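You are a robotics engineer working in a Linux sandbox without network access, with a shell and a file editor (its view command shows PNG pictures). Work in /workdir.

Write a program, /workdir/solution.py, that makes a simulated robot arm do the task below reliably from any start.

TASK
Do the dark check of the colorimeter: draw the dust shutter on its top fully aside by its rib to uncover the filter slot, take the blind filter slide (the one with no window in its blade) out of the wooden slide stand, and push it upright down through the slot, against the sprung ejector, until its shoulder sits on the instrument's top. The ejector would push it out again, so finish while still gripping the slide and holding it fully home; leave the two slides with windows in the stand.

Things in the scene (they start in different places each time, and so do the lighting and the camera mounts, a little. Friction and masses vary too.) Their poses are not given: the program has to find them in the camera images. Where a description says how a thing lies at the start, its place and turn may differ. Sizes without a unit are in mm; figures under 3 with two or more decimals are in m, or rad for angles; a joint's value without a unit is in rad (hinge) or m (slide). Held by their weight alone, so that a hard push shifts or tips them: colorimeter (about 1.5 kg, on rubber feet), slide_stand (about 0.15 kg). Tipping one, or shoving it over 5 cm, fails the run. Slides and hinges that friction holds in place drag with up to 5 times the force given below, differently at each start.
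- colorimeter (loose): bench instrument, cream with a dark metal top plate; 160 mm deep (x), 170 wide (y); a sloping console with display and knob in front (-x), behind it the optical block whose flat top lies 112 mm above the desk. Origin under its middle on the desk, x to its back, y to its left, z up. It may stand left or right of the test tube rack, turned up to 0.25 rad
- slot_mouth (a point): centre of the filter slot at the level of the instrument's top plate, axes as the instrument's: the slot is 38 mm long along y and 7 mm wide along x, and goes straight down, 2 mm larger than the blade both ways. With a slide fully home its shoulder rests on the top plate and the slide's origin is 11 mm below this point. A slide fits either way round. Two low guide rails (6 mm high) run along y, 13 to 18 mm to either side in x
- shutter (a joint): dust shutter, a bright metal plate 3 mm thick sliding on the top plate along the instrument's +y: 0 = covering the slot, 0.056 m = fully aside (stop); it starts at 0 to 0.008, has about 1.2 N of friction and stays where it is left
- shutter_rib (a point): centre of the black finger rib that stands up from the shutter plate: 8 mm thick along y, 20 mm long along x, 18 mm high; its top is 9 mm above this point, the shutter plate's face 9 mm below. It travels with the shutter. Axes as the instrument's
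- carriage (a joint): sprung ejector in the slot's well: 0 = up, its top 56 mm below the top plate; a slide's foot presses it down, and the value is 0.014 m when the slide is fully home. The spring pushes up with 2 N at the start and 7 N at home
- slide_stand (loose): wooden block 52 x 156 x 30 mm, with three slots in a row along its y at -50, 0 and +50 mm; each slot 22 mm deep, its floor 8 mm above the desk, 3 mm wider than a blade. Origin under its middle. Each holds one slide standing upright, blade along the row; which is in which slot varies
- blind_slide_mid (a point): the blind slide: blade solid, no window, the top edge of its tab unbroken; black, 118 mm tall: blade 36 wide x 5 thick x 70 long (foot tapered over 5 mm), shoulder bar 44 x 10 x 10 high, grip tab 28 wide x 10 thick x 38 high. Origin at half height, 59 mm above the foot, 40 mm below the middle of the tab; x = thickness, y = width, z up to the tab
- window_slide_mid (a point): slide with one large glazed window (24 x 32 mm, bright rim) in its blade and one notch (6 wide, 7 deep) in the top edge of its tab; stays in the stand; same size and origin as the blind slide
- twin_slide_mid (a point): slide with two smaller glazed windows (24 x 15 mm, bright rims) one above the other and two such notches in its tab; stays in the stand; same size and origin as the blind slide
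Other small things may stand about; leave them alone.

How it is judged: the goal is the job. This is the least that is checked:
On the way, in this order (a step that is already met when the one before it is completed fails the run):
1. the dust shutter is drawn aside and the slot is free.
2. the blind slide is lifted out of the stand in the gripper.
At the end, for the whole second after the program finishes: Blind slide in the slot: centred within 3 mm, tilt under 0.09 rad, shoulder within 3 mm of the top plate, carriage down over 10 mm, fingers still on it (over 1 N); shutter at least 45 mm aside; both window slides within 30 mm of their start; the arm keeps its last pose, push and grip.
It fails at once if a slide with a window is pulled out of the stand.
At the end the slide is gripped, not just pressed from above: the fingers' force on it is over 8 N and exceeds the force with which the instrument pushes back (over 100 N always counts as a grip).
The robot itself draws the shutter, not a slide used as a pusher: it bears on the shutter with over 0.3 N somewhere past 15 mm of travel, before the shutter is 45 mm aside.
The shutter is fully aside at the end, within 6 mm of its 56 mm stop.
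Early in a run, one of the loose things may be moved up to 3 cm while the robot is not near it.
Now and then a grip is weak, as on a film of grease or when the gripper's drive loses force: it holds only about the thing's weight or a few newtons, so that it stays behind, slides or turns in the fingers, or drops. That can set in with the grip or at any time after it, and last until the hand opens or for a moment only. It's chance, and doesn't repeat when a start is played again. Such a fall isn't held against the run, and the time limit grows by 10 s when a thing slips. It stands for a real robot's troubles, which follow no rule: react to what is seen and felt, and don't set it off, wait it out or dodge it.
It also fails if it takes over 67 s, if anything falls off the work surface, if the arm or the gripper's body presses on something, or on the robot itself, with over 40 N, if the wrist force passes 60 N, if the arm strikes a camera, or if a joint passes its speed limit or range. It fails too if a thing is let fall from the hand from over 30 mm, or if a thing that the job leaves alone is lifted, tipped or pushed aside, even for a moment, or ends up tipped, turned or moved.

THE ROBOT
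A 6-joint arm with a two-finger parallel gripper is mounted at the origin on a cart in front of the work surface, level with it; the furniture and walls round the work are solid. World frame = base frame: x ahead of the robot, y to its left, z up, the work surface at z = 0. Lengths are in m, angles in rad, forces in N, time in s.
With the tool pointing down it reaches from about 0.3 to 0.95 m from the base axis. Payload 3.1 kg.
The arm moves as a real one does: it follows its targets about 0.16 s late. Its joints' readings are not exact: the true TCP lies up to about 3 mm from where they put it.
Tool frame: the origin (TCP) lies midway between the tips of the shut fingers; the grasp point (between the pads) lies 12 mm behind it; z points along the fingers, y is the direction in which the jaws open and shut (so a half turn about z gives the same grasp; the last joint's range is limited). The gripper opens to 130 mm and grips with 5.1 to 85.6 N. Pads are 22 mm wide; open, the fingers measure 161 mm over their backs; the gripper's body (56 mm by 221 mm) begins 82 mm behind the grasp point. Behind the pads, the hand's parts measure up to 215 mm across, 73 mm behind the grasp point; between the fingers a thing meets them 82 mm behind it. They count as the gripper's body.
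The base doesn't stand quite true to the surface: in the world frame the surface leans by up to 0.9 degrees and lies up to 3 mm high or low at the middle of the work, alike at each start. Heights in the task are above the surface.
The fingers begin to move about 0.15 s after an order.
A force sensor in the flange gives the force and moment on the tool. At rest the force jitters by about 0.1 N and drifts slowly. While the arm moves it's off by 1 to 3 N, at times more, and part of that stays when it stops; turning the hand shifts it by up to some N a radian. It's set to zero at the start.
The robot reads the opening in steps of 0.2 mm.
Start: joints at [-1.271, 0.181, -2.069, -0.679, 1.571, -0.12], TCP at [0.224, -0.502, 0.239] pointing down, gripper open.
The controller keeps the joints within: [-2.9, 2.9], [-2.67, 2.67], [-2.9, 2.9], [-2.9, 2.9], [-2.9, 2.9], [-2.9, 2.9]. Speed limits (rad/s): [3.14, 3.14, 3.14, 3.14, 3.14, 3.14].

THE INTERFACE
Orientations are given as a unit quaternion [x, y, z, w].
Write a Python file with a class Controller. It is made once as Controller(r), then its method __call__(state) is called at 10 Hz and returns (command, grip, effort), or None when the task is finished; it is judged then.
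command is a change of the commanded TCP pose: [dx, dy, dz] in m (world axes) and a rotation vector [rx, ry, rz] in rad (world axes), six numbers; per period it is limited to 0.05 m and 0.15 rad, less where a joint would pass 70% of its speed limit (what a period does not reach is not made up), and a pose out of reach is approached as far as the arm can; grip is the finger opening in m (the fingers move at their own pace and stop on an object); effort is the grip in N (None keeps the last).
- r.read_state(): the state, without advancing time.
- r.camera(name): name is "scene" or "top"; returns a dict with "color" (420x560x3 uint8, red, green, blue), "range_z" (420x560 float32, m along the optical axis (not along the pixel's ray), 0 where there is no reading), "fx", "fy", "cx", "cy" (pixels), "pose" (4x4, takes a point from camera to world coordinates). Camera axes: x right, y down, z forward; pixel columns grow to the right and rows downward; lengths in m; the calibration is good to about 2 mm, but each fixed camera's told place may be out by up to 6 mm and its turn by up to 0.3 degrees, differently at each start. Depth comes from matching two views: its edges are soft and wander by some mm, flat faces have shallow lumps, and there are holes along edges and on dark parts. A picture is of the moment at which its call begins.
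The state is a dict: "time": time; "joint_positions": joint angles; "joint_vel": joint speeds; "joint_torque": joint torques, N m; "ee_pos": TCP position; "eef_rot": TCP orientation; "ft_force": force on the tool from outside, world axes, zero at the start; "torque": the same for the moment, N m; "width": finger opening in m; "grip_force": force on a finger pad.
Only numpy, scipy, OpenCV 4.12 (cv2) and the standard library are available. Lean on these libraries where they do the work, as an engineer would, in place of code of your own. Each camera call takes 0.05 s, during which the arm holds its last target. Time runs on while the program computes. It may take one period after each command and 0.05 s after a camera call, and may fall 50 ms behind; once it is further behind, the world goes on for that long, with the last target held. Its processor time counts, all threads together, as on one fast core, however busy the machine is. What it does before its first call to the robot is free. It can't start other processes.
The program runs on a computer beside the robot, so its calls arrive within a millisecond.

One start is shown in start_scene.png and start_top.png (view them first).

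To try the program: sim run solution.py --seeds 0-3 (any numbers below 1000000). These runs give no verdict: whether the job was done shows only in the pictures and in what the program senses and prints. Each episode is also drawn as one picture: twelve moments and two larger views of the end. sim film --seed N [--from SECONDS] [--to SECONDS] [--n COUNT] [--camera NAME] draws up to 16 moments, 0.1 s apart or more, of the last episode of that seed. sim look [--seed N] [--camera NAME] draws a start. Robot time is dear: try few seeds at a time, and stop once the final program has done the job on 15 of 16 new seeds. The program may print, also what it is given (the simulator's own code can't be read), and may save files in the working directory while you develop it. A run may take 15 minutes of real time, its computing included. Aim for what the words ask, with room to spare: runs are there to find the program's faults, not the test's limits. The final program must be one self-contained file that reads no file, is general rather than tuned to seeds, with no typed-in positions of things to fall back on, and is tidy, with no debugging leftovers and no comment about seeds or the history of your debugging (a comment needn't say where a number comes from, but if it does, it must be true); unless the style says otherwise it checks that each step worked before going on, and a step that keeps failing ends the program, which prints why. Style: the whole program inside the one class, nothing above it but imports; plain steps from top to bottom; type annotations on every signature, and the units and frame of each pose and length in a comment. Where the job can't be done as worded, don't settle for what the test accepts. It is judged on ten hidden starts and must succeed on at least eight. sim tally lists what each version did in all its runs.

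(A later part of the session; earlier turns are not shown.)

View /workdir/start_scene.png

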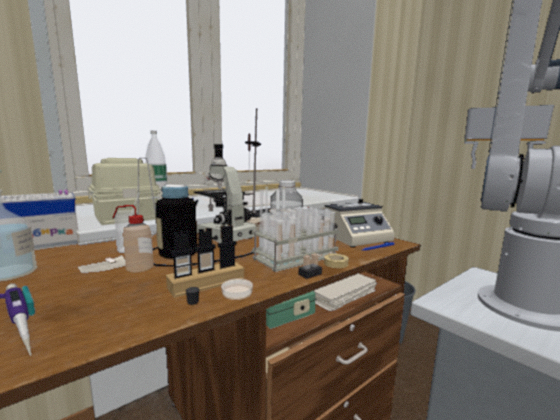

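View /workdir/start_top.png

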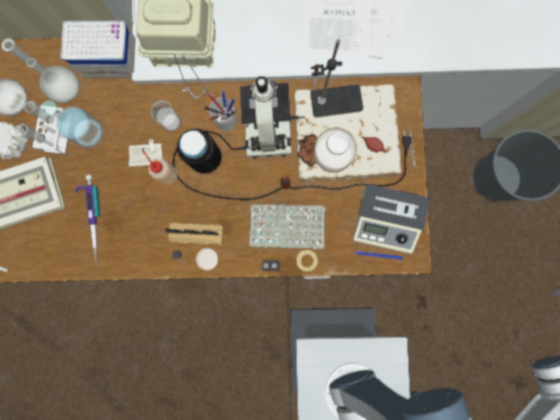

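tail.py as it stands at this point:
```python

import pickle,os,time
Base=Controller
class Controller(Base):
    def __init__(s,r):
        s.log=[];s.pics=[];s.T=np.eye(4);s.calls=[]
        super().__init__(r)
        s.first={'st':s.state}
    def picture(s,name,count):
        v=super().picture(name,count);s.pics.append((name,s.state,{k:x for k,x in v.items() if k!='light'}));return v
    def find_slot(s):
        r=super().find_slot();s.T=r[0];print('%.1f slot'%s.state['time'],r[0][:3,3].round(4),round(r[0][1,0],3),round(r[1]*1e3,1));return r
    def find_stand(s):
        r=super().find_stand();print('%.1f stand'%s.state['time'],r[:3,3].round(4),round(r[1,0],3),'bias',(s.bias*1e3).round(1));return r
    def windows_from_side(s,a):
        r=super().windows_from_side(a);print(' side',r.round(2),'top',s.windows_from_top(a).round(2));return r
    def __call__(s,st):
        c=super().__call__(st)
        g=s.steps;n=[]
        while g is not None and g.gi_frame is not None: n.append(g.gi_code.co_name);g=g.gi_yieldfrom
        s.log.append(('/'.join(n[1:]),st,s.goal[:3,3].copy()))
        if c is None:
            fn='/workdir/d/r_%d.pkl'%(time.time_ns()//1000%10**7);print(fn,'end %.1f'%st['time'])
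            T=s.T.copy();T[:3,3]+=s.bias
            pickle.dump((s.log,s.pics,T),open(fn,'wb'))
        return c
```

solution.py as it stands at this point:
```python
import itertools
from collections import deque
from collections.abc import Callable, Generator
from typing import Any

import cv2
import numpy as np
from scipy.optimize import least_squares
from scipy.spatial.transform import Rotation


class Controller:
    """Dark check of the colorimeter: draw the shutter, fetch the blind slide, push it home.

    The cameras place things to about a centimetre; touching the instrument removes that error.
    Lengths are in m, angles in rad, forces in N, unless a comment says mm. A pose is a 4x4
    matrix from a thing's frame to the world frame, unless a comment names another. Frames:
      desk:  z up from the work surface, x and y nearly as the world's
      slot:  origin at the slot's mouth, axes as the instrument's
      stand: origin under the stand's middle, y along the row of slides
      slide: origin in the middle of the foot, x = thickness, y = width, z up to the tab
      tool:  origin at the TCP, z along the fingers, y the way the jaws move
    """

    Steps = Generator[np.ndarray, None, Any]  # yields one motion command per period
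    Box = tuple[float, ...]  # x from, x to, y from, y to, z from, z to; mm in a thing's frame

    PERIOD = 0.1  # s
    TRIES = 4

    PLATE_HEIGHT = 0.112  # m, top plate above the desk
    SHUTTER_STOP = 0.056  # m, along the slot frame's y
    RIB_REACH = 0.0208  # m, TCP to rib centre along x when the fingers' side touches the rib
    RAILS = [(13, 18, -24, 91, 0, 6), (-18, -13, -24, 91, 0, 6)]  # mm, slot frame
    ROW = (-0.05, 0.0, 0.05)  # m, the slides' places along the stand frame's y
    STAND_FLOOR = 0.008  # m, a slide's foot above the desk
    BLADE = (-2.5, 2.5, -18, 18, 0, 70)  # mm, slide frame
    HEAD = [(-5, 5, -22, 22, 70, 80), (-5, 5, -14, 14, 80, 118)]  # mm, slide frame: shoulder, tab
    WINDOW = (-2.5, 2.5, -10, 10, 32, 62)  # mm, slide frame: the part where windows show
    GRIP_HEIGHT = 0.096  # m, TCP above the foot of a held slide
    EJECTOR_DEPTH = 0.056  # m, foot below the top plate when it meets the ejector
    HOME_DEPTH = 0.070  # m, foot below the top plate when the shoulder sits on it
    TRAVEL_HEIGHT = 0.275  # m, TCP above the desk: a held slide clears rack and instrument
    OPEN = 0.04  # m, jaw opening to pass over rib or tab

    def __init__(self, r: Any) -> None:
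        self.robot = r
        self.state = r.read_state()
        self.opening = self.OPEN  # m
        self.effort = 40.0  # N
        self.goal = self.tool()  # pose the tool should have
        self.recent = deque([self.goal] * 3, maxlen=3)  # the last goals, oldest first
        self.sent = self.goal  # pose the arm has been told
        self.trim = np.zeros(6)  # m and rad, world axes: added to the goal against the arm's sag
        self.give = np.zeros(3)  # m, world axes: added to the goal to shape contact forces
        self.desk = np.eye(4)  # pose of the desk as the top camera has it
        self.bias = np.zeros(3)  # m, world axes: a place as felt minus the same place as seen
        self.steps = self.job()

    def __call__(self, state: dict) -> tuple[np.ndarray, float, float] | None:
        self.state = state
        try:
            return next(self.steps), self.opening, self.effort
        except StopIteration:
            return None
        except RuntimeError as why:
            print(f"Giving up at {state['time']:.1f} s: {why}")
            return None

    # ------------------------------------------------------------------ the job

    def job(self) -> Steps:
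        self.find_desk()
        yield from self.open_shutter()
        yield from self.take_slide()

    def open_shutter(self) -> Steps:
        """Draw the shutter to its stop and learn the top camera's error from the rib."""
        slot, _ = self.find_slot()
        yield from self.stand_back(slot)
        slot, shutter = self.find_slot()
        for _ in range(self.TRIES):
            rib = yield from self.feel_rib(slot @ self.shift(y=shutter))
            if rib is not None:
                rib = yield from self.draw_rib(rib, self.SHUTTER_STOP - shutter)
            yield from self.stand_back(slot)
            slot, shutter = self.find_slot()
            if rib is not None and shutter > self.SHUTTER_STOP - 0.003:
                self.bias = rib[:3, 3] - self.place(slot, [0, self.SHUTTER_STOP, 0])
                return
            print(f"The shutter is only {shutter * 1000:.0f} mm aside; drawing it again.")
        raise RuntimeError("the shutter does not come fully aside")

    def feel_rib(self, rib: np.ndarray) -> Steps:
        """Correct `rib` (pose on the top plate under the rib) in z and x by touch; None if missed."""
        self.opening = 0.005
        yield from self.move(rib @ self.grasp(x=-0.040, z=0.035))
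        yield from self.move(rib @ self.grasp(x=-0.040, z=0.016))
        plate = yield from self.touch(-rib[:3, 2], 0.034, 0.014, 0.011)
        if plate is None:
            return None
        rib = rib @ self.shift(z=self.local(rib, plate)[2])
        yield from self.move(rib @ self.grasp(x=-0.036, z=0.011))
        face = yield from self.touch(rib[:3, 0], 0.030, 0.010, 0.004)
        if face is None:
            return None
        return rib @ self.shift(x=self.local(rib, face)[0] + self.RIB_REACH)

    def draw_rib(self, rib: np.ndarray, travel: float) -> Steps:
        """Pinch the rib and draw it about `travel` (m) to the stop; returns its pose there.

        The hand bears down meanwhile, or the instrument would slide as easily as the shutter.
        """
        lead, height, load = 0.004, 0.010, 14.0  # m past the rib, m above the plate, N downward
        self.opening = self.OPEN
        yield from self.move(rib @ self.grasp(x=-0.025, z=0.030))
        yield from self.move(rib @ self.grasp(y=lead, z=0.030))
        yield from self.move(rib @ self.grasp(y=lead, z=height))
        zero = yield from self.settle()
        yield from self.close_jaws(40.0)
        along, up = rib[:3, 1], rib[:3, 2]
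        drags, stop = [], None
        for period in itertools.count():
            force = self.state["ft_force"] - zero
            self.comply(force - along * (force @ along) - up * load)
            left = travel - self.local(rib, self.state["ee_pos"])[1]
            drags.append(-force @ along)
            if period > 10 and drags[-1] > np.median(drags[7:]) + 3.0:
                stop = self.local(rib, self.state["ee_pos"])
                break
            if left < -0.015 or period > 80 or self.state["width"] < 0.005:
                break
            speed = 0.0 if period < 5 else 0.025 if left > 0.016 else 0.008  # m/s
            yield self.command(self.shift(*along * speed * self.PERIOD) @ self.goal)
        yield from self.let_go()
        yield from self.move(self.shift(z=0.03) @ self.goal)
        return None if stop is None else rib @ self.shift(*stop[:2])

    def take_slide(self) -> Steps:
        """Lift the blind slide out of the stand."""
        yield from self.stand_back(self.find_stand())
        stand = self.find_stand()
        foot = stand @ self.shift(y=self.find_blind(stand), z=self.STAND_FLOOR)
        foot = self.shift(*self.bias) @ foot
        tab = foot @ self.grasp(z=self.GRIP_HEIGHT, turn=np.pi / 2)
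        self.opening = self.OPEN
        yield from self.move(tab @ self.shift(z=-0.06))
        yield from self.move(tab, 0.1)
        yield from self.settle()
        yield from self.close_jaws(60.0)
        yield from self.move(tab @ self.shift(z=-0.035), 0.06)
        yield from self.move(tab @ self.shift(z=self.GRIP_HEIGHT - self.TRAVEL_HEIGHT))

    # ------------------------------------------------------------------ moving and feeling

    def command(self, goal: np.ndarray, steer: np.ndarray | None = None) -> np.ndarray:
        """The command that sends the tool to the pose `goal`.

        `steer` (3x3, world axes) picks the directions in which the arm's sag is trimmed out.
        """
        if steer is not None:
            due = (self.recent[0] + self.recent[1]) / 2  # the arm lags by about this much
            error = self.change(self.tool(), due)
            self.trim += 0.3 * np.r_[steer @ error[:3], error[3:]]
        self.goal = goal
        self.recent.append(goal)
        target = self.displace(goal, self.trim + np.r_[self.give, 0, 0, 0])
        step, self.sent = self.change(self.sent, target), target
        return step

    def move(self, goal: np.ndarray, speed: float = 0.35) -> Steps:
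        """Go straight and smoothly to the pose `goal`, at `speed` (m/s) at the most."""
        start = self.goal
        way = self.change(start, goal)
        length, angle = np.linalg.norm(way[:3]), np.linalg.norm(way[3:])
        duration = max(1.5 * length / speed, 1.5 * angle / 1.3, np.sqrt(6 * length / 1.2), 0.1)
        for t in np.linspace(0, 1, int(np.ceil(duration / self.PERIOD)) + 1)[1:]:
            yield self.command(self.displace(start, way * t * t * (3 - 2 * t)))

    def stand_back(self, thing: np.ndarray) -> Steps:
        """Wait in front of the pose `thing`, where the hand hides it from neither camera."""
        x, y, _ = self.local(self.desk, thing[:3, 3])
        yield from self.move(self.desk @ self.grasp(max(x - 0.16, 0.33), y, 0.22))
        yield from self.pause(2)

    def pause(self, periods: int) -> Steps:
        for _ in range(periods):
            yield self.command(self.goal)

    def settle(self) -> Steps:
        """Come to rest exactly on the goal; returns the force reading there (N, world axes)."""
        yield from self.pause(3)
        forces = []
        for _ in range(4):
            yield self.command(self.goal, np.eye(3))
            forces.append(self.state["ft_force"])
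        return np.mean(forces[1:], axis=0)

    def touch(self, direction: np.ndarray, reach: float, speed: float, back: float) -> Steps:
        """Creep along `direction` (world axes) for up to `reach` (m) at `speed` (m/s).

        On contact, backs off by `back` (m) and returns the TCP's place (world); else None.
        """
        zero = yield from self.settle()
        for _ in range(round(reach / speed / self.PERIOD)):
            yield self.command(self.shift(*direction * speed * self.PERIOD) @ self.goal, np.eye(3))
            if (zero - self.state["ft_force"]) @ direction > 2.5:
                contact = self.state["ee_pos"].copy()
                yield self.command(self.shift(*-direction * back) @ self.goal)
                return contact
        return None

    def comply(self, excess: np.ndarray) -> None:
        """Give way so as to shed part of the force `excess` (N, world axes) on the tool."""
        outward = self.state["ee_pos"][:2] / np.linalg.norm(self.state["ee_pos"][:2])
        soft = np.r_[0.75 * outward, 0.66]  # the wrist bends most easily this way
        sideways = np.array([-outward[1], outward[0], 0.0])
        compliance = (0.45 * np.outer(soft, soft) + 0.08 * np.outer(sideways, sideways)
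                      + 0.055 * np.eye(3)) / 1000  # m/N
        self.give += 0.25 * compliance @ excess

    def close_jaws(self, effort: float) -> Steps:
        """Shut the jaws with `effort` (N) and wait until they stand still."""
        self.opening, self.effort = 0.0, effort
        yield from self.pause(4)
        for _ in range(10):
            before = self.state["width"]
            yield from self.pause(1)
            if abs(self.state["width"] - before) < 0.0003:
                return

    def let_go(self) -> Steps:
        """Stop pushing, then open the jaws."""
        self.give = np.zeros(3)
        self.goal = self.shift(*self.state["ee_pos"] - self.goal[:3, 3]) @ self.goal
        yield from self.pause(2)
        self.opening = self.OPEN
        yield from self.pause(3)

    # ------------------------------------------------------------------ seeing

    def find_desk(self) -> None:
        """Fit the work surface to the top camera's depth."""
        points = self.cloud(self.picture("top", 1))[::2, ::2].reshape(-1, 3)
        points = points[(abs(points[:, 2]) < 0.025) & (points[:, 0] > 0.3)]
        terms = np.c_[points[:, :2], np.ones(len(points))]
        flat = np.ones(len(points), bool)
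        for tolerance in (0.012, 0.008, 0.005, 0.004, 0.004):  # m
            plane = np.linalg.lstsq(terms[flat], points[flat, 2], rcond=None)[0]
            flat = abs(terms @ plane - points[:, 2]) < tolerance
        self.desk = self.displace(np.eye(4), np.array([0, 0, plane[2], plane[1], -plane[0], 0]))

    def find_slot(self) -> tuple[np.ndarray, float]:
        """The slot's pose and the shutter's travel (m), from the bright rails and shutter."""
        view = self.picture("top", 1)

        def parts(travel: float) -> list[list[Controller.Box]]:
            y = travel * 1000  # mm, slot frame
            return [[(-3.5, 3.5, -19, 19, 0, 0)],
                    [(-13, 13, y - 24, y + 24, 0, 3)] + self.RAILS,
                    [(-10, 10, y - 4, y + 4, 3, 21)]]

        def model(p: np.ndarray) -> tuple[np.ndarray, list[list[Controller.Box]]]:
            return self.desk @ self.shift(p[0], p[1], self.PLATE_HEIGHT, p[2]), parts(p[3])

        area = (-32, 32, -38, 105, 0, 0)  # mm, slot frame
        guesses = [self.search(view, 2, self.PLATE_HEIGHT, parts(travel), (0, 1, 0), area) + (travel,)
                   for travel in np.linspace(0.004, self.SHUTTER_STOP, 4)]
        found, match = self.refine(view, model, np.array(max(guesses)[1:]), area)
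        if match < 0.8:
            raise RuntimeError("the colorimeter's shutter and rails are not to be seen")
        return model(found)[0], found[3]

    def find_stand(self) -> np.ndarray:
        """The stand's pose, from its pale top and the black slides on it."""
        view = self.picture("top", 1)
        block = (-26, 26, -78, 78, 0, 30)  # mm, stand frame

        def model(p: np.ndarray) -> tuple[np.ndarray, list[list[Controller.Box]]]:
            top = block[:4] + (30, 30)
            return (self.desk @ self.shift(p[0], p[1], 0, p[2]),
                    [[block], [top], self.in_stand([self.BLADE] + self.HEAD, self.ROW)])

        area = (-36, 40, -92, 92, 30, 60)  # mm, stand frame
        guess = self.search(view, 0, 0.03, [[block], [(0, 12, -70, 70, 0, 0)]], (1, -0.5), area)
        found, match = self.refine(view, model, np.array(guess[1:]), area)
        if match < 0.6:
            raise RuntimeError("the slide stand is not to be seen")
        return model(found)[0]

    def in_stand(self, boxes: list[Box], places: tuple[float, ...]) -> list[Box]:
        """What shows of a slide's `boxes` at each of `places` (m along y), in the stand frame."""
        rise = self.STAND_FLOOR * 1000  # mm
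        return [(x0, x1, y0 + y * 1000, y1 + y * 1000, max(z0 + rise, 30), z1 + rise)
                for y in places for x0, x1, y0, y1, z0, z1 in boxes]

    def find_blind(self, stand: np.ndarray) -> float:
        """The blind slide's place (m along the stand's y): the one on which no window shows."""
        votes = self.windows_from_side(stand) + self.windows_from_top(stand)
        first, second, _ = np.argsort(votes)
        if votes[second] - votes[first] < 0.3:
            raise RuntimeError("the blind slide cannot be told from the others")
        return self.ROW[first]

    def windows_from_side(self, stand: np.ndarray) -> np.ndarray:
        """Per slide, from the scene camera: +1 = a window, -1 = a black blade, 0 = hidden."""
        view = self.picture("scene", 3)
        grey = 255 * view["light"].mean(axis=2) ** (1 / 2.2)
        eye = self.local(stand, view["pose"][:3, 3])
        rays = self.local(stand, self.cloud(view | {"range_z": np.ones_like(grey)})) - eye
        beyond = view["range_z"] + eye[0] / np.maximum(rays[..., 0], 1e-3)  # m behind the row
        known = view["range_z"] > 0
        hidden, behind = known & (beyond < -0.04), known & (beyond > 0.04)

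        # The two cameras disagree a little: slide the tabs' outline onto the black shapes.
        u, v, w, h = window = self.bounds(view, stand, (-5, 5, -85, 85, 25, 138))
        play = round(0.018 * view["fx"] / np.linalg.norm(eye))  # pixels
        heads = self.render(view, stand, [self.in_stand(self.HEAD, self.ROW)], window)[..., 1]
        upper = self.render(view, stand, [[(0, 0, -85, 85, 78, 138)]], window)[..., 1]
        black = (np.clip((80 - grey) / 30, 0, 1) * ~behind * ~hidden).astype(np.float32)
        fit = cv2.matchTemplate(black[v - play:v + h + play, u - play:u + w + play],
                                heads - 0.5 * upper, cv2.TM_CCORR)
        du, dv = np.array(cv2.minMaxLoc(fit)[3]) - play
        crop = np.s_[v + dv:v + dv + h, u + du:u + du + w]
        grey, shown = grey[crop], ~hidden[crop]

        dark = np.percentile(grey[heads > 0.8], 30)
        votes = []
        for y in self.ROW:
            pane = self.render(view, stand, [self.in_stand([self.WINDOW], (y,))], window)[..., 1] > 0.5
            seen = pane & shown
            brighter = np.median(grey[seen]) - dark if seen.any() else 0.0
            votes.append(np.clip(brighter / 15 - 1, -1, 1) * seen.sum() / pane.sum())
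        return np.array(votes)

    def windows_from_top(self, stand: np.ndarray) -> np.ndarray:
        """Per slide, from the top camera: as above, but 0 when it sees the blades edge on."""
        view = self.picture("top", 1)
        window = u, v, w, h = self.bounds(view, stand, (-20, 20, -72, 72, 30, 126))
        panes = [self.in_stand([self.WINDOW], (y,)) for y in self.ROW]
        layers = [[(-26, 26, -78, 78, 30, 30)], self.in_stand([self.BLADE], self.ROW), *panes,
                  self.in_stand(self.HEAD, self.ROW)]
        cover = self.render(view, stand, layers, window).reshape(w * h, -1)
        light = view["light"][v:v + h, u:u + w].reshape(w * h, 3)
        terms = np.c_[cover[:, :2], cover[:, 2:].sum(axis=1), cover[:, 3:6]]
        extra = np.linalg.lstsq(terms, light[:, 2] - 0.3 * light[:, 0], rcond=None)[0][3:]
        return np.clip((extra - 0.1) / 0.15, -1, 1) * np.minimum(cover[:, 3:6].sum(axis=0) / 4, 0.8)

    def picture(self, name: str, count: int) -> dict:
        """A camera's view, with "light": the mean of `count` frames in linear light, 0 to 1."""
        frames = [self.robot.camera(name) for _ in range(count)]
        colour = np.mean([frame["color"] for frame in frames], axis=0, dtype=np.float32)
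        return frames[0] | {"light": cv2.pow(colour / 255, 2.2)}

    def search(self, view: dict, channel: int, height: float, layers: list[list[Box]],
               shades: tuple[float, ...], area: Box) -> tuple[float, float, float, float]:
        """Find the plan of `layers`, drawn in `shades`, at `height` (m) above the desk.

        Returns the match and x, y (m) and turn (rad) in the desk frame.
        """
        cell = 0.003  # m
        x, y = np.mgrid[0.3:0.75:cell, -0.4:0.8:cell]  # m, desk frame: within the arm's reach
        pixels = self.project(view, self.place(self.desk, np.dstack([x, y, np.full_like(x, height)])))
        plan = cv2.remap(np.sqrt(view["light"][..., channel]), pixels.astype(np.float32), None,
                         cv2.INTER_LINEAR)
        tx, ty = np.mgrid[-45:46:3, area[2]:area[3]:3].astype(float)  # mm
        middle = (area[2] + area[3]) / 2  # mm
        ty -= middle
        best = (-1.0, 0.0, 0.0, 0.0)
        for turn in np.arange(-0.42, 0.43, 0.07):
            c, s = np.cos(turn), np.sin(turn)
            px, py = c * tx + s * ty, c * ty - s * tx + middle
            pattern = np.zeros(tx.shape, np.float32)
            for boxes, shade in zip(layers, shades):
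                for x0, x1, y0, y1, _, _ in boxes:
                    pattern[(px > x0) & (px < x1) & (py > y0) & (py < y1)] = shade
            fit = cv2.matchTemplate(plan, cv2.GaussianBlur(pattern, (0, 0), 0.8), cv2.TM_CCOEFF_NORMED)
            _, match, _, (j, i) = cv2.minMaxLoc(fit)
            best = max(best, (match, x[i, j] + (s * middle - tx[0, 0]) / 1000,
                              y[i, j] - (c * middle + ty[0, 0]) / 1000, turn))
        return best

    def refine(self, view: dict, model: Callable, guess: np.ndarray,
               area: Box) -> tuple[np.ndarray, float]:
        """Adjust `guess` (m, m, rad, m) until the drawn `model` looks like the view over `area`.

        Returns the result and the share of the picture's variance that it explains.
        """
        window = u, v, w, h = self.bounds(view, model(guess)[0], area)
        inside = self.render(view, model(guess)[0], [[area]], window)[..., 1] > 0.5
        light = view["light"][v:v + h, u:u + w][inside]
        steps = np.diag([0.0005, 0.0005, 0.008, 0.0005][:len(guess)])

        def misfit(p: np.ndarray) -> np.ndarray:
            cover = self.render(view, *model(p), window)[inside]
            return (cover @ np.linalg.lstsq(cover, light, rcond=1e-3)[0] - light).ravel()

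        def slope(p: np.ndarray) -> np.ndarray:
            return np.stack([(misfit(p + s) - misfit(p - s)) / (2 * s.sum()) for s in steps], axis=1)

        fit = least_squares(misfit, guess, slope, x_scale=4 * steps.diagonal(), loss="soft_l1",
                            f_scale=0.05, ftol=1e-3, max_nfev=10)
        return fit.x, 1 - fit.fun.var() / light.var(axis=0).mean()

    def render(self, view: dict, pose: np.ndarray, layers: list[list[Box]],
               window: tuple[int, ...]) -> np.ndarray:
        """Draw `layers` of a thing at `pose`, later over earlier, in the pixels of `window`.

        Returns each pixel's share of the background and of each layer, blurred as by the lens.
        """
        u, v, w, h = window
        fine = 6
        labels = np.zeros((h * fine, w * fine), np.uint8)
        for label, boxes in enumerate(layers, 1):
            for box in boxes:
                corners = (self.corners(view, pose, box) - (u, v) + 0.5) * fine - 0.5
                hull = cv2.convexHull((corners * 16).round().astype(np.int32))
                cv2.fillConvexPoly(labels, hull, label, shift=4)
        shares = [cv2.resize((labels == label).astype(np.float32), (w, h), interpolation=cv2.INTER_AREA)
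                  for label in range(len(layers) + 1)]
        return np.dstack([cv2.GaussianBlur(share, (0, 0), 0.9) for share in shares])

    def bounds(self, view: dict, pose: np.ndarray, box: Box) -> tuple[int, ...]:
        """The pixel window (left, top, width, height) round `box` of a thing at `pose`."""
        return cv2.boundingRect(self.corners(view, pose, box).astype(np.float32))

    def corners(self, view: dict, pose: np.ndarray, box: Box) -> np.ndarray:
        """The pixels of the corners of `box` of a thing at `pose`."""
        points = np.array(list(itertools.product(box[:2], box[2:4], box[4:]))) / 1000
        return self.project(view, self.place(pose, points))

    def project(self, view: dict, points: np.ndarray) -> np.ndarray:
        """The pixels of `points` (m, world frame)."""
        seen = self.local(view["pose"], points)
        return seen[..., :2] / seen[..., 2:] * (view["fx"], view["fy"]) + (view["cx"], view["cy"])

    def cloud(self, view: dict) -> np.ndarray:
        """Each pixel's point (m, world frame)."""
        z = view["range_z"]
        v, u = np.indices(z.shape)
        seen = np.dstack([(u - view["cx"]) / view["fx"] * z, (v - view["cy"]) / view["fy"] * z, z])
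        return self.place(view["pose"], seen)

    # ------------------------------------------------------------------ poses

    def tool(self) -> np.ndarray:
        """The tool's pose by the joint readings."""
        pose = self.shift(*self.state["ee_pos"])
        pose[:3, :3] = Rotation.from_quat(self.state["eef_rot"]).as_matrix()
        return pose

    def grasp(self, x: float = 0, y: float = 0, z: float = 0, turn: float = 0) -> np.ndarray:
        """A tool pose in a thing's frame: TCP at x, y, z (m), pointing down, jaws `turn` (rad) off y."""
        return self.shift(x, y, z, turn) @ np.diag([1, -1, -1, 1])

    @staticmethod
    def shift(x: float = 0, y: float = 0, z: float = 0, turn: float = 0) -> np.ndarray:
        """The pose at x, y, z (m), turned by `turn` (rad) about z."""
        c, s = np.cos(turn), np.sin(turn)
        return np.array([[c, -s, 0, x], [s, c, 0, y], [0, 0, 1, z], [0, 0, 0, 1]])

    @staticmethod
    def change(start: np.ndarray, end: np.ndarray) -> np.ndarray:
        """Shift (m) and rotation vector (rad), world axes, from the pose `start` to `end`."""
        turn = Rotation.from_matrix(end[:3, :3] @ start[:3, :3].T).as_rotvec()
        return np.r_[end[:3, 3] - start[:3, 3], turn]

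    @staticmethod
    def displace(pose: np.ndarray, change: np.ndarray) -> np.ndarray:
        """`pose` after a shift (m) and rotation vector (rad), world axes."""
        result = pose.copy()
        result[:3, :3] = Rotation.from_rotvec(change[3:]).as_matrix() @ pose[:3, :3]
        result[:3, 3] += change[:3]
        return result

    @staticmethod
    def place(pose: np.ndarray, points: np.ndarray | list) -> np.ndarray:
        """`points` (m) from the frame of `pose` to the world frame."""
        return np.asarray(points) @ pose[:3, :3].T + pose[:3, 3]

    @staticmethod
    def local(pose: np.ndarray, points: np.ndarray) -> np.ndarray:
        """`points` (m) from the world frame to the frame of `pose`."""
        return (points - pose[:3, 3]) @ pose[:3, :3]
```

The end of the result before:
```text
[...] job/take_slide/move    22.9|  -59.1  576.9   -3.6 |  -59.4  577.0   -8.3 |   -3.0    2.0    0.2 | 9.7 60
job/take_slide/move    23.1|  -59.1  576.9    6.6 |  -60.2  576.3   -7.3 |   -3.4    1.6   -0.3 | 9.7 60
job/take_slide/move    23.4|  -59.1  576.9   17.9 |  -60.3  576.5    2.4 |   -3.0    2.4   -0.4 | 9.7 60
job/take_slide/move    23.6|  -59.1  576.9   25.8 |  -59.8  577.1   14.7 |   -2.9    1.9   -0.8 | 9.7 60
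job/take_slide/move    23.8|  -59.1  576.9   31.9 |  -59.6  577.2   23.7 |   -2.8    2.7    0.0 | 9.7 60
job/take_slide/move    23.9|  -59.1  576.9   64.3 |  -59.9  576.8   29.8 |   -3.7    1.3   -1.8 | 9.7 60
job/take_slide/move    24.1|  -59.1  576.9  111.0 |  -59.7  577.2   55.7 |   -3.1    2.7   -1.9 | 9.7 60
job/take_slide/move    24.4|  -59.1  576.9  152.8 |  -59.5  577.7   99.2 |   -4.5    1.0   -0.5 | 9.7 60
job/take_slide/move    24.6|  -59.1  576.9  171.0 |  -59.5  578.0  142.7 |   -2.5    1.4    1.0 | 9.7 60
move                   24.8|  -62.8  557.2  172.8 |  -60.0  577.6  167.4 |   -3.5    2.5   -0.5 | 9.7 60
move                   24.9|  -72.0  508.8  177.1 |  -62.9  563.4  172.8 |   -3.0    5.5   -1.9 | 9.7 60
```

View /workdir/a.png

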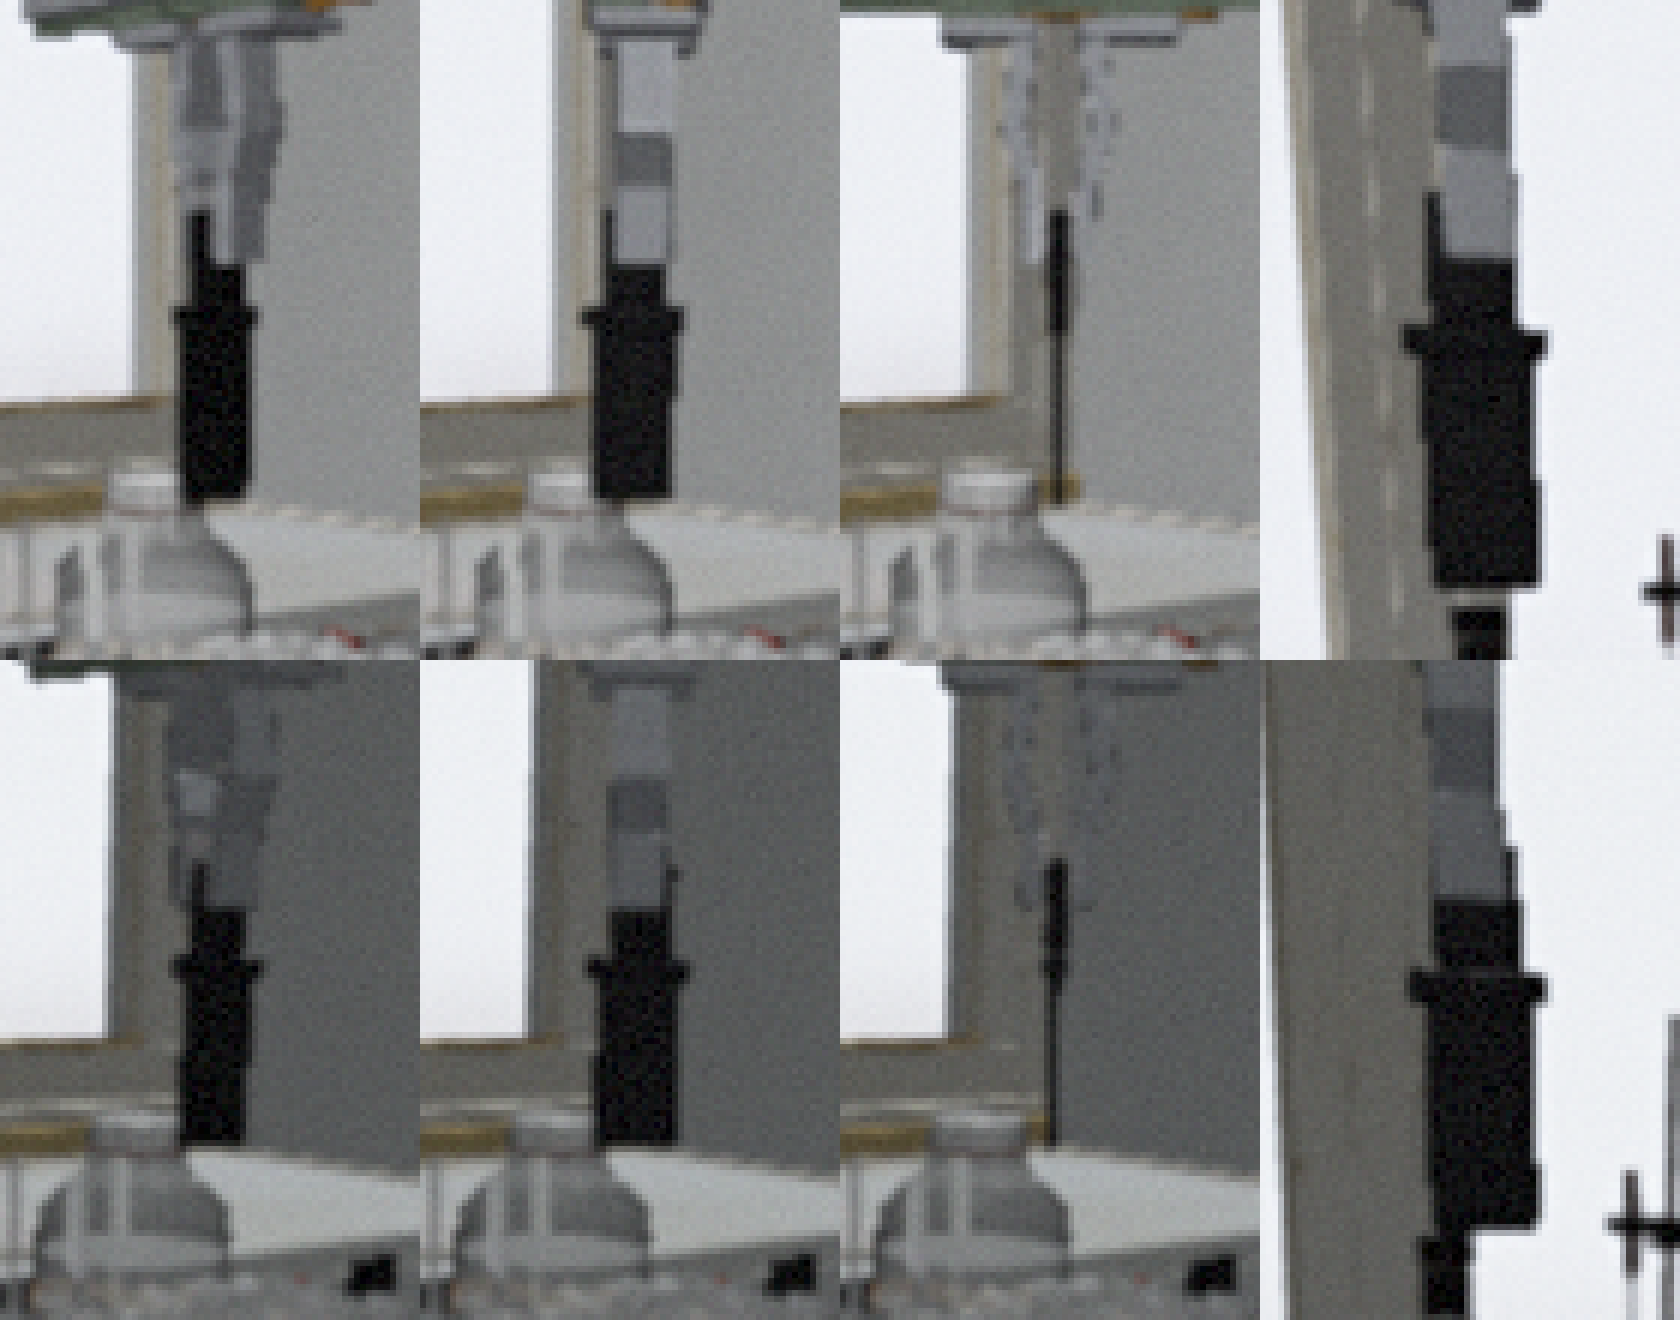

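```bash
cd /workdir; python3 - <<'E'
s=open('solution.py').read()
def rep(a,b):
    global s
    assert s.count(a)==1,(s.count(a),a)
    s=s.replace(a,b)
rep("(13, 18, -24, 91, 0, 6), (-18, -13, -24, 91, 0, 6)","(13, 18, -25, 90, 0, 6), (-18, -13, -25, 90, 0, 6)")
rep("TRAVEL_HEIGHT = 0.275","TRAVEL_HEIGHT = 0.29")
rep("0.034, 0.014, 0.011)","0.034, 0.011, 0.011)")
rep('''        self.find_desk()
        yield from self.open_shutter()
        yield from self.take_slide()
''','''        self.find_desk()
        backdrop = self.picture("scene", 1)
        slot = yield from self.open_shutter()
        yield from self.stand_back(self.find_stand())
        stand = self.find_stand()
        place = self.find_blind(stand)
        for attempt in range(self.TRIES):
            if not self.holding():
                yield from self.take_slide(stand, place)
            hold = yield from self.measure_hold((stand[:3, 3] + slot[:3, 3]) / 2, backdrop)
            if hold is None:
                continue
            slot = self.check_slot(slot)
            zero = yield from self.enter_slot(slot, hold, attempt)
            if zero is not None:
                yield from self.push_home(slot, hold, zero)
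                return
        raise RuntimeError("the slide does not go into the slot")
''')
rep('''"""Draw the shutter to its stop and learn the top camera's error from the rib."""''','''"""Draw the shutter to its stop; returns the slot's pose as felt by way of the rib."""''')
rep('''[0, self.SHUTTER_STOP, 0])
                return
''','''[0, self.SHUTTER_STOP, 0])
                return self.shift(*self.bias) @ slot
''')
rep('''        yield from self.let_go()
        yield from self.move(self.shift(z=0.03)''','''        for _ in range(4):
            self.comply(self.state["ft_force"] - zero)
            yield self.command(self.goal)
        yield from self.open_jaws()
        yield from self.move(self.shift(z=0.03)''')
a=s.index("    def take_slide");b=s.index("    # ------------------------------------------------------------------ moving")
s=s[:a]+'''    def take_slide(self, stand: np.ndarray, place: float) -> Steps:
        """Lift the slide at `place` (m along the stand's y) out of the stand seen at pose `stand`."""
        foot = self.shift(*self.bias) @ stand @ self.shift(y=place, z=self.STAND_FLOOR)
        tab = foot @ self.grasp(z=self.GRIP_HEIGHT, turn=np.pi / 2)
        for _ in range(self.TRIES):
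            self.opening = self.OPEN
            yield from self.move(tab @ self.shift(z=-0.06))
            yield from self.move(tab, 0.1)
            yield from self.settle()
            yield from self.close_jaws(self.SLIDE_GRIP)
            yield from self.move(tab @ self.shift(z=-0.035), 0.06)
            yield from self.pause(2)
            if self.holding():
                yield from self.move(tab @ self.shift(z=self.GRIP_HEIGHT - self.TRAVEL_HEIGHT))
                return
            print("The slide stayed behind; gripping it again.")
        raise RuntimeError("the slide does not come out of the stand")

    def measure_hold(self, spot: np.ndarray, backdrop: dict) -> Steps:
        """Turn the slide before the scene camera over `spot` (m, world frame).

        Returns the slide's pose in the tool frame, or None if it is no longer in the hand.
        """
        x, y, _ = self.local(self.desk, spot)
        to_camera = backdrop["pose"][:2, 3] - (x, y)
        edge_on = np.arctan2(to_camera[1], to_camera[0])
        shots = []
        for turn in edge_on - np.linspace(0, 1.2, 5):
            yield from self.move(self.desk @ self.grasp(x, y, self.TRAVEL_HEIGHT, turn))
            yield from self.pause(0 if shots else 3)
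            shots.append((self.tool(), self.picture("scene", 1)))
        return self.find_hold(shots, backdrop) if self.holding() else None

    def check_slot(self, slot: np.ndarray) -> np.ndarray:
        """The pose `slot`, or a new one if the instrument is seen to have moved."""
        seen = self.shift(*self.bias) @ self.find_slot()[0]
        return seen if np.linalg.norm(seen[:3, 3] - slot[:3, 3]) > 0.0015 else slot

    def enter_slot(self, slot: np.ndarray, hold: np.ndarray, attempt: int) -> Steps:
        """Bring the slide's foot into the slot's mouth, feeling about for it if need be.

        Returns the force reading without contact (N, world axes), or None if it did not go in.
        """
        aside = [(0, 1.5), (2, 0), (0, 3), (2, 2)][attempt]  # mm, slot frame
        unhold = np.linalg.inv(hold)
        yield from self.move(slot @ self.shift(z=0.04) @ unhold)
        for x, y in np.outer((0, 1, -1), aside) / 1000:
            yield from self.move(slot @ self.shift(x, y, 0.008) @ unhold)
            zero = yield from self.settle()
            push = yield from self.press(slot, hold, zero, 0.009, 0.011, 7.0)
            if push < 2.0:
                return zero
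            print(f"The slide's foot met {push:.1f} N at the slot's mouth.")
            self.give = np.zeros(3)
            yield from self.move(slot @ self.shift(x, y, 0.008) @ unhold)
            if push < 7.0:  # it gave way in the fingers, so `hold` is no longer true
                break
        yield from self.move(self.shift(z=0.08) @ self.goal)
        return None

    def push_home(self, slot: np.ndarray, hold: np.ndarray, zero: np.ndarray) -> Steps:
        """Push the slide down onto its shoulder and hold it there; regrip if it slips."""
        load = 13.0  # N: well over the ejector's 7 N, well under the grip
        yield from self.press(slot, hold, zero, self.EJECTOR_DEPTH - 0.002, 0.035, load)
        for _ in range(self.TRIES):
            push = yield from self.press(slot, hold, zero, self.HOME_DEPTH + 0.005, 0.010, load - 2)
            if push > load - 2:
                for _ in range(8):
                    self.comply(self.state["ft_force"] - zero - load * slot[:3, 2])
                    yield self.command(self.goal)
                push = (self.state["ft_force"] - zero) @ slot[:3, 2]
            depth = self.foot_depth(slot, hold)
            if (push > load - 3 and abs(depth - self.HOME_DEPTH) < 0.003 and self.holding()
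                    and self.state["grip_force"] > 2 * load):
                print(f"The slide is home, {depth * 1000:.1f} mm deep, held down with {push:.1f} N.")
                return
            print(f"Not home ({depth * 1000:.1f} mm deep by the hand, {push:.1f} N); gripping anew.")

            # Let the ejector come up first, or it would shoot the slide out of the open hand.
            self.give = np.zeros(3)
            stroke = self.HOME_DEPTH - self.EJECTOR_DEPTH
            yield from self.move(self.shift(*slot[:3, 2] * stroke) @ self.goal, 0.04)
            yield from self.pause(2)
            yield from self.open_jaws()
            grasp = self.grasp(z=self.GRIP_HEIGHT, turn=np.pi / 2)
            hold = np.linalg.inv(grasp)
            yield from self.move(slot @ self.shift(z=-self.EJECTOR_DEPTH) @ grasp)
            zero = yield from self.settle()
            yield from self.close_jaws(self.SLIDE_GRIP)
            if not self.holding():
                raise RuntimeError("the slide is not standing in the slot")
        raise RuntimeError("the slide does not stay home")

'''+s[b:]
a=s.index("    def let_go");b=s.index("    # ------------------------------------------------------------------ seeing")
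s=s[:a]+'''    def open_jaws(self) -> Steps:
        self.opening = self.OPEN
        yield from self.pause(3)
        self.give = np.zeros(3)

    def holding(self) -> bool:
        """Whether the jaws are shut on something as thick as a slide's tab."""
        return self.opening == 0 and 0.008 < self.state["width"] < 0.012

    def foot_depth(self, slot: np.ndarray, hold: np.ndarray) -> float:
        """How far (m) the foot is below the top plate, if the slide still sits as in `hold`."""
        return -self.local(slot, (self.tool() @ hold)[:3, 3])[2]

'''+s[b:]
rep('''    def comply(self''','''    def press(self, slot: np.ndarray, hold: np.ndarray, zero: np.ndarray,
              depth: float, speed: float, limit: float) -> Steps:
        """Lower the foot to `depth` (m) at `speed` (m/s), giving way to the slot's walls.

        Stops early at `limit` (N) above the reading `zero`; returns the upward force met (N).
        """
        up = slot[:3, 2]
        for _ in range(60):
            force = self.state["ft_force"] - zero
            reached = self.foot_depth(slot, hold)
            if force @ up > limit or reached > depth:
                break
            sideways = force - up * (force @ up)
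            self.comply(sideways - np.clip(sideways, -0.8, 0.8))
            steer = np.eye(3) if reached < -0.001 else np.zeros((3, 3))
            yield self.command(self.shift(*-up * speed * self.PERIOD) @ self.goal, steer)
        return force @ up

    def comply(self''')
rep('''    GRIP_HEIGHT =''','''    FINGERS = [(-11, 11, 5, 14, -40, 0), (-11, 11, -14, -5, -40, 0)]  # mm, tool frame, on a tab
    SLIDE_GRIP = 60.0  # N
    GRIP_HEIGHT =''')
rep('''    def picture(self''','''    def find_hold(self, shots: list[tuple[np.ndarray, dict]], backdrop: dict) -> np.ndarray | None:
        """The slide's pose in the tool frame, from (tool pose, view) pairs, edge on to face on.

        The pads fix the slide's plane, so the edge-on view and the finger's outline on the tab
        show the camera's own error, which is fitted along with the slide's shift and turn.
        """
        upright = np.linalg.inv(self.grasp(turn=np.pi / 2))  # a slide's axes at the TCP, tool frame
        tool, view = shots[-1]
        u, v, w, h = self.bounds(view, tool @ upright, (0, 0, -120, 120, -135, 10))
        near = np.s_[max(v, 0):v + h, max(u, 0):u + w]
        ink = np.percentile(self.grey(view)[near][self.grey(backdrop)[near] > 60], 2)
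        limit = 1.5 * ink + 18  # grey level below which a pixel is the slide's
        clear = self.grey(backdrop) > limit + 10

        # A first guess from the long axis of the black shape below the fingers.
        _, labels, stats, _ = cv2.connectedComponentsWithStats(
            ((self.grey(view) < limit) & clear)[near].astype(np.uint8))
        if len(stats) < 2:
            return None
        shape = labels == 1 + np.argmax(stats[1:, cv2.CC_STAT_AREA])
        points = self.on_plane(view, tool @ upright)[0][near][shape][:, 1:]  # m, y and z
        axis = np.linalg.svd(points - points.mean(axis=0), full_matrices=False)[2][0]
        axis *= -np.sign(points.mean(axis=0) @ axis)
        foot = points.mean(axis=0) + axis * np.percentile((points - points.mean(axis=0)) @ axis, 1)
        guess = np.r_[foot, np.arctan2(-axis[0], axis[1]), 0, 0, 0]

        sight = tool[:3, 3] - view["pose"][:3, 3]
        sight /= np.linalg.norm(sight)
        across = np.cross(sight, [0, 0, 1])

        def hold(p: np.ndarray) -> np.ndarray:
            return upright @ self.displace(np.eye(4), np.array([0, p[0], p[1], p[2], 0, 0]))

        crops = []
        for tool, view in shots:
            window = u, v, w, h = self.bounds(view, tool @ hold(guess), (-18, 18, -34, 34, -14, 125))
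            crop = np.s_[v:v + h, u:u + w]
            black = cv2.GaussianBlur((self.grey(view)[crop] < limit).astype(np.float32), (0, 0), 0.9)
            finger = self.FINGERS[int(self.local(tool, view["pose"][:3, 3])[1] < 0)]
            crops.append((tool, view, window, black, clear[crop], finger))

        def misfit(p: np.ndarray) -> np.ndarray:
            errors = []
            for tool, view, window, black, valid, finger in crops:
                tool = self.displace(tool, np.r_[across * p[3] + [0, 0, p[4]], sight * p[5]])
                slide = self.render(view, tool @ hold(p), [[self.BLADE] + self.HEAD], window, (tool, finger))
                errors.append((slide[..., 1] - black)[valid])
            return np.concatenate(errors)

        fit = self.solve(misfit, guess, np.array([0.0005, 0.0005, 0.008] + [0.0005, 0.0005, 0.008]), 0.3)
        self.dbg = fit.x, fit.fun @ fit.fun / sum(crop[3].sum() for crop in crops)
        return hold(fit.x)

    def picture(self''')
rep('''        steps = np.diag([0.0005, 0.0005, 0.008, 0.0005][:len(guess)])
''','')
a=s.index("        def slope(");b=s.index("    def render(")
s=s[:a]+'''        fit = self.solve(misfit, guess, np.array([0.0005, 0.0005, 0.008, 0.0005])[:len(guess)], 0.05)
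        return fit.x, 1 - fit.fun.var() / light.var(axis=0).mean()

    def solve(self, misfit: Callable, guess: np.ndarray, steps: np.ndarray, noise: float) -> Any:
        """Robust least squares on drawn pictures, whose slopes need the coarse `steps`."""

        def slope(p: np.ndarray) -> np.ndarray:
            return np.stack([misfit(p + s) - misfit(p - s) for s in np.diag(steps)], axis=1) / (2 * steps)

        return least_squares(misfit, guess, slope, x_scale=4 * steps, loss="soft_l1",
                             f_scale=noise, ftol=1e-3, max_nfev=10)

'''+s[b:]
rep('''               window: tuple[int, ...]) -> np.ndarray:
        """Draw `layers` of a thing at `pose`, later over earlier, in the pixels of `window`.

''','''               window: tuple[int, ...], screen: tuple[np.ndarray, Box] | None = None) -> np.ndarray:
        """Draw `layers` of a thing at `pose`, later over earlier, in the pixels of `window`.

        `screen` is the pose and box of something in front that counts as background.
''')
rep('''        for label, boxes in enumerate(layers, 1):
            for box in boxes:
                corners = (self.corners(view, pose, box) - (u, v) + 0.5) * fine - 0.5
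                hull = cv2.convexHull((corners * 16).round().astype(np.int32))
                cv2.fillConvexPoly(labels, hull, label, shift=4)
''','''        parts = [(label, pose, box) for label, boxes in enumerate(layers, 1) for box in boxes]
        for label, frame, box in parts + ([(0, *screen)] if screen else []):
            corners = (self.corners(view, frame, box) - (u, v) + 0.5) * fine - 0.5
            hull = cv2.convexHull((corners * 16).round().astype(np.int32))
            cv2.fillConvexPoly(labels, hull, label, shift=4)
''')
rep('''        grey = 255 * view["light"].mean(axis=2) ** (1 / 2.2)
        eye = self.local(stand, view["pose"][:3, 3])
        rays = self.local(stand, self.cloud(view | {"range_z": np.ones_like(grey)})) - eye
        beyond = view["range_z"] + eye[0] / np.maximum(rays[..., 0], 1e-3)  # m behind the row
''','''        grey = self.grey(view)
        beyond = view["range_z"] - self.on_plane(view, stand)[1]  # m behind the row of slides
''')
rep('np.linalg.norm(eye))','np.linalg.norm(view["pose"][:3, 3] - stand[:3, 3]))')
rep('''    def cloud(self''','''    def on_plane(self, view: dict, pose: np.ndarray) -> tuple[np.ndarray, np.ndarray]:
        """Where each pixel's ray meets the plane x = 0 of `pose`: point (m, that frame), range (m)."""
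        eye = self.local(pose, view["pose"][:3, 3])
        rays = self.local(pose, self.cloud(view | {"range_z": np.ones_like(view["range_z"])})) - eye
        reach = abs(eye[0]) / np.maximum(-np.sign(eye[0]) * rays[..., 0], 1e-3)
        return eye + rays * reach[..., None], reach

    def cloud(self''')
rep('''        """A camera's view, with "light": the mean of `count` frames in linear light, 0 to 1."""''','''        """A camera's view over `count` frames, with "grey" (0 to 255) and linear "light" (0 to 1)."""''')
rep('{"light": cv2.pow(colour / 255, 2.2)}','{"grey": cv2.cvtColor(colour, cv2.COLOR_RGB2GRAY),\n                            "light": cv2.pow(colour / 255, 2.2)}')
s=s.replace('self.grey(view)','view["grey"]').replace('self.grey(backdrop)','backdrop["grey"]')
open('solution.py','w').write(s)
t=open('tail.py').read()
t=t.replace("k!='light'","k not in('light','grey')").replace("    def __call__",'''    def find_hold(s,a,b):
        t=time.process_time();r=super().find_hold(a,b)
        print('%.1f hold'%s.state['time'],None if r is None else ((s.dbg[0]*1e3).round(1),round(s.dbg[1],3)),round(time.process_time()-t,2));return r
    def __call__''')
open('tail.py','w').write(t)
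E
cat solution.py tail.py > dev.py; sim run dev.py --seeds 2-5
```

```text
seed 2: ran (42.23 s, 0.13 s of it while the program computed)
  peaks (forces smoothed over 0.04 s; joint_speed as a share of its limit): {'wrist_N': 28.96, 'joint_speed': 0.54}
  printed:
    0.0 slot [ 0.4816 -0.1608  0.117 ] -0.204 6.7
    2.0 slot [ 0.4816 -0.1608  0.117 ] -0.204 6.6
    16.6 slot [ 0.4818 -0.1591  0.117 ] -0.203 54.6
    16.6 stand [0.5398 0.4166 0.0043] -0.222 bias [-2.1 -4.5 -3.2]
    19.4 stand [0.5398 0.4166 0.0043] -0.221 bias [-2.1 -4.5 -3.2]
     side [ 1.   -0.94  1.  ] top [ 0.31 -0.38  0.36]
    28.9 hold (array([  1.3, -90. ,  39.2,   0.5, -11.9,  26.9]), np.float32(0.317)) 0.11
    28.9 slot [ 0.4818 -0.1596  0.117 ] -0.202 55.0
    Not home (62.6 mm deep by the hand, 22.5 N); gripping anew.
    The slide is home, 69.8 mm deep, held down with 22.2 N.
    /workdir/d/r_2307170.pkl end 40.9
seed 3: ran (46.31 s, 0.11 s of it while the program computed)
  peaks (forces smoothed over 0.04 s; joint_speed as a share of its limit): {'wrist_N': 23.97, 'joint_speed': 0.39}
  printed:
    0.0 slot [0.5147 0.451  0.1153] 0.041 -0.3
    4.5 slot [0.5147 0.4509 0.1153] 0.042 -0.2
    20.9 slot [0.5147 0.4497 0.1153] 0.039 53.4
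    20.9 stand [ 0.5286 -0.06    0.0063] -0.168 bias [ 3.   4.6 -2.9]
    23.4 stand [ 0.5286 -0.0602  0.0063] -0.168 bias [ 3.   4.6 -2.9]
     side [-1.    0.96 -0.  ] top [-0.8  0.8  0.8]
    32.9 hold (array([ -2.6, -93.5,  12.4,  -0.6,  -3.6,  24.8]), np.float32(0.199)) 0.2
    32.9 slot [0.5147 0.4494 0.1153] 0.039 53.7
    Not home (64.8 mm deep by the hand, 22.1 N); gripping anew.
    The slide is home, 70.4 mm deep, held down with 20.5 N.
    /workdir/d/r_3848149.pkl end 45.0
seed 4: ran (38.82 s, 0.22 s of it while the program computed)
  peaks (forces smoothed over 0.04 s; joint_speed as a share of its limit): {'wrist_N': 23.62, 'joint_speed': 0.5}
  printed:
    0.0 slot [ 0.509  -0.1275  0.1102] -0.21 4.3
    2.0 slot [ 0.5088 -0.128   0.1102] -0.212 4.9
    17.0 slot [ 0.509  -0.1274  0.1102] -0.213 54.6
    17.0 stand [ 0.4808  0.4946 -0.0099] -0.166 bias [ 7.9 -6.8  4.2]
    20.1 stand [ 0.4808  0.4946 -0.0099] -0.166 bias [ 7.9 -6.8  4.2]
     side [ 1. -1.  1.] top [-0. -0. -0.]
    29.6 hold (array([  3.1, -88.6,  24.1,   2.2,  -0.9,  -5.8]), np.float32(0.038)) 0.17
    29.6 slot [ 0.509  -0.1271  0.1102] -0.213 54.3
    The slide is home, 70.1 mm deep, held down with 21.8 N.
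    /workdir/d/r_1762474.pkl end 37.5
seed 5: ran (49.99 s, 0.19 s of it while the program computed)
  peaks (forces smoothed over 0.04 s; joint_speed as a share of its limit): {'wrist_N': 26.2, 'joint_speed': 0.4}
  printed:
    0.0 slot [0.5063 0.4749 0.1118] -0.11 5.2
    4.7 slot [0.5063 0.4749 0.1118] -0.111 5.4
    19.9 slot [0.5062 0.4749 0.1118] -0.111 54.2
    19.9 stand [ 0.5436 -0.0986  0.0006] -0.222 bias [ 1.7 -0.   0.7]
    22.7 stand [ 0.5436 -0.0986  0.0006] -0.222 bias [ 1.7 -0.   0.7]
     side [1.   1.   0.02] top [ 0.8  0.8 -0.8]
    32.1 hold (array([ -5.2, -89.7,  18.1,  -2.9,  -3.5,  25.2]), np.float32(0.278)) 0.13
    32.1 slot [0.5062 0.4749 0.1118] -0.111 54.2
    Not home (63.1 mm deep by the hand, 22.9 N); gripping anew.
    Not home (75.7 mm deep by the hand, -0.2 N); gripping anew.
    The slide is home, 70.2 mm deep, held down with 21.4 N.
    /workdir/d/r_6988890.pkl end 48.7
seed 2 drawn, picture: /workdir/pics/film_14_2.png
seed 3 drawn, picture: /workdir/pics/film_14_3.png
seed 4 drawn, picture: /workdir/pics/film_14_4.png
seed 5 drawn, picture: /workdir/pics/film_14_5.png
4 run
```

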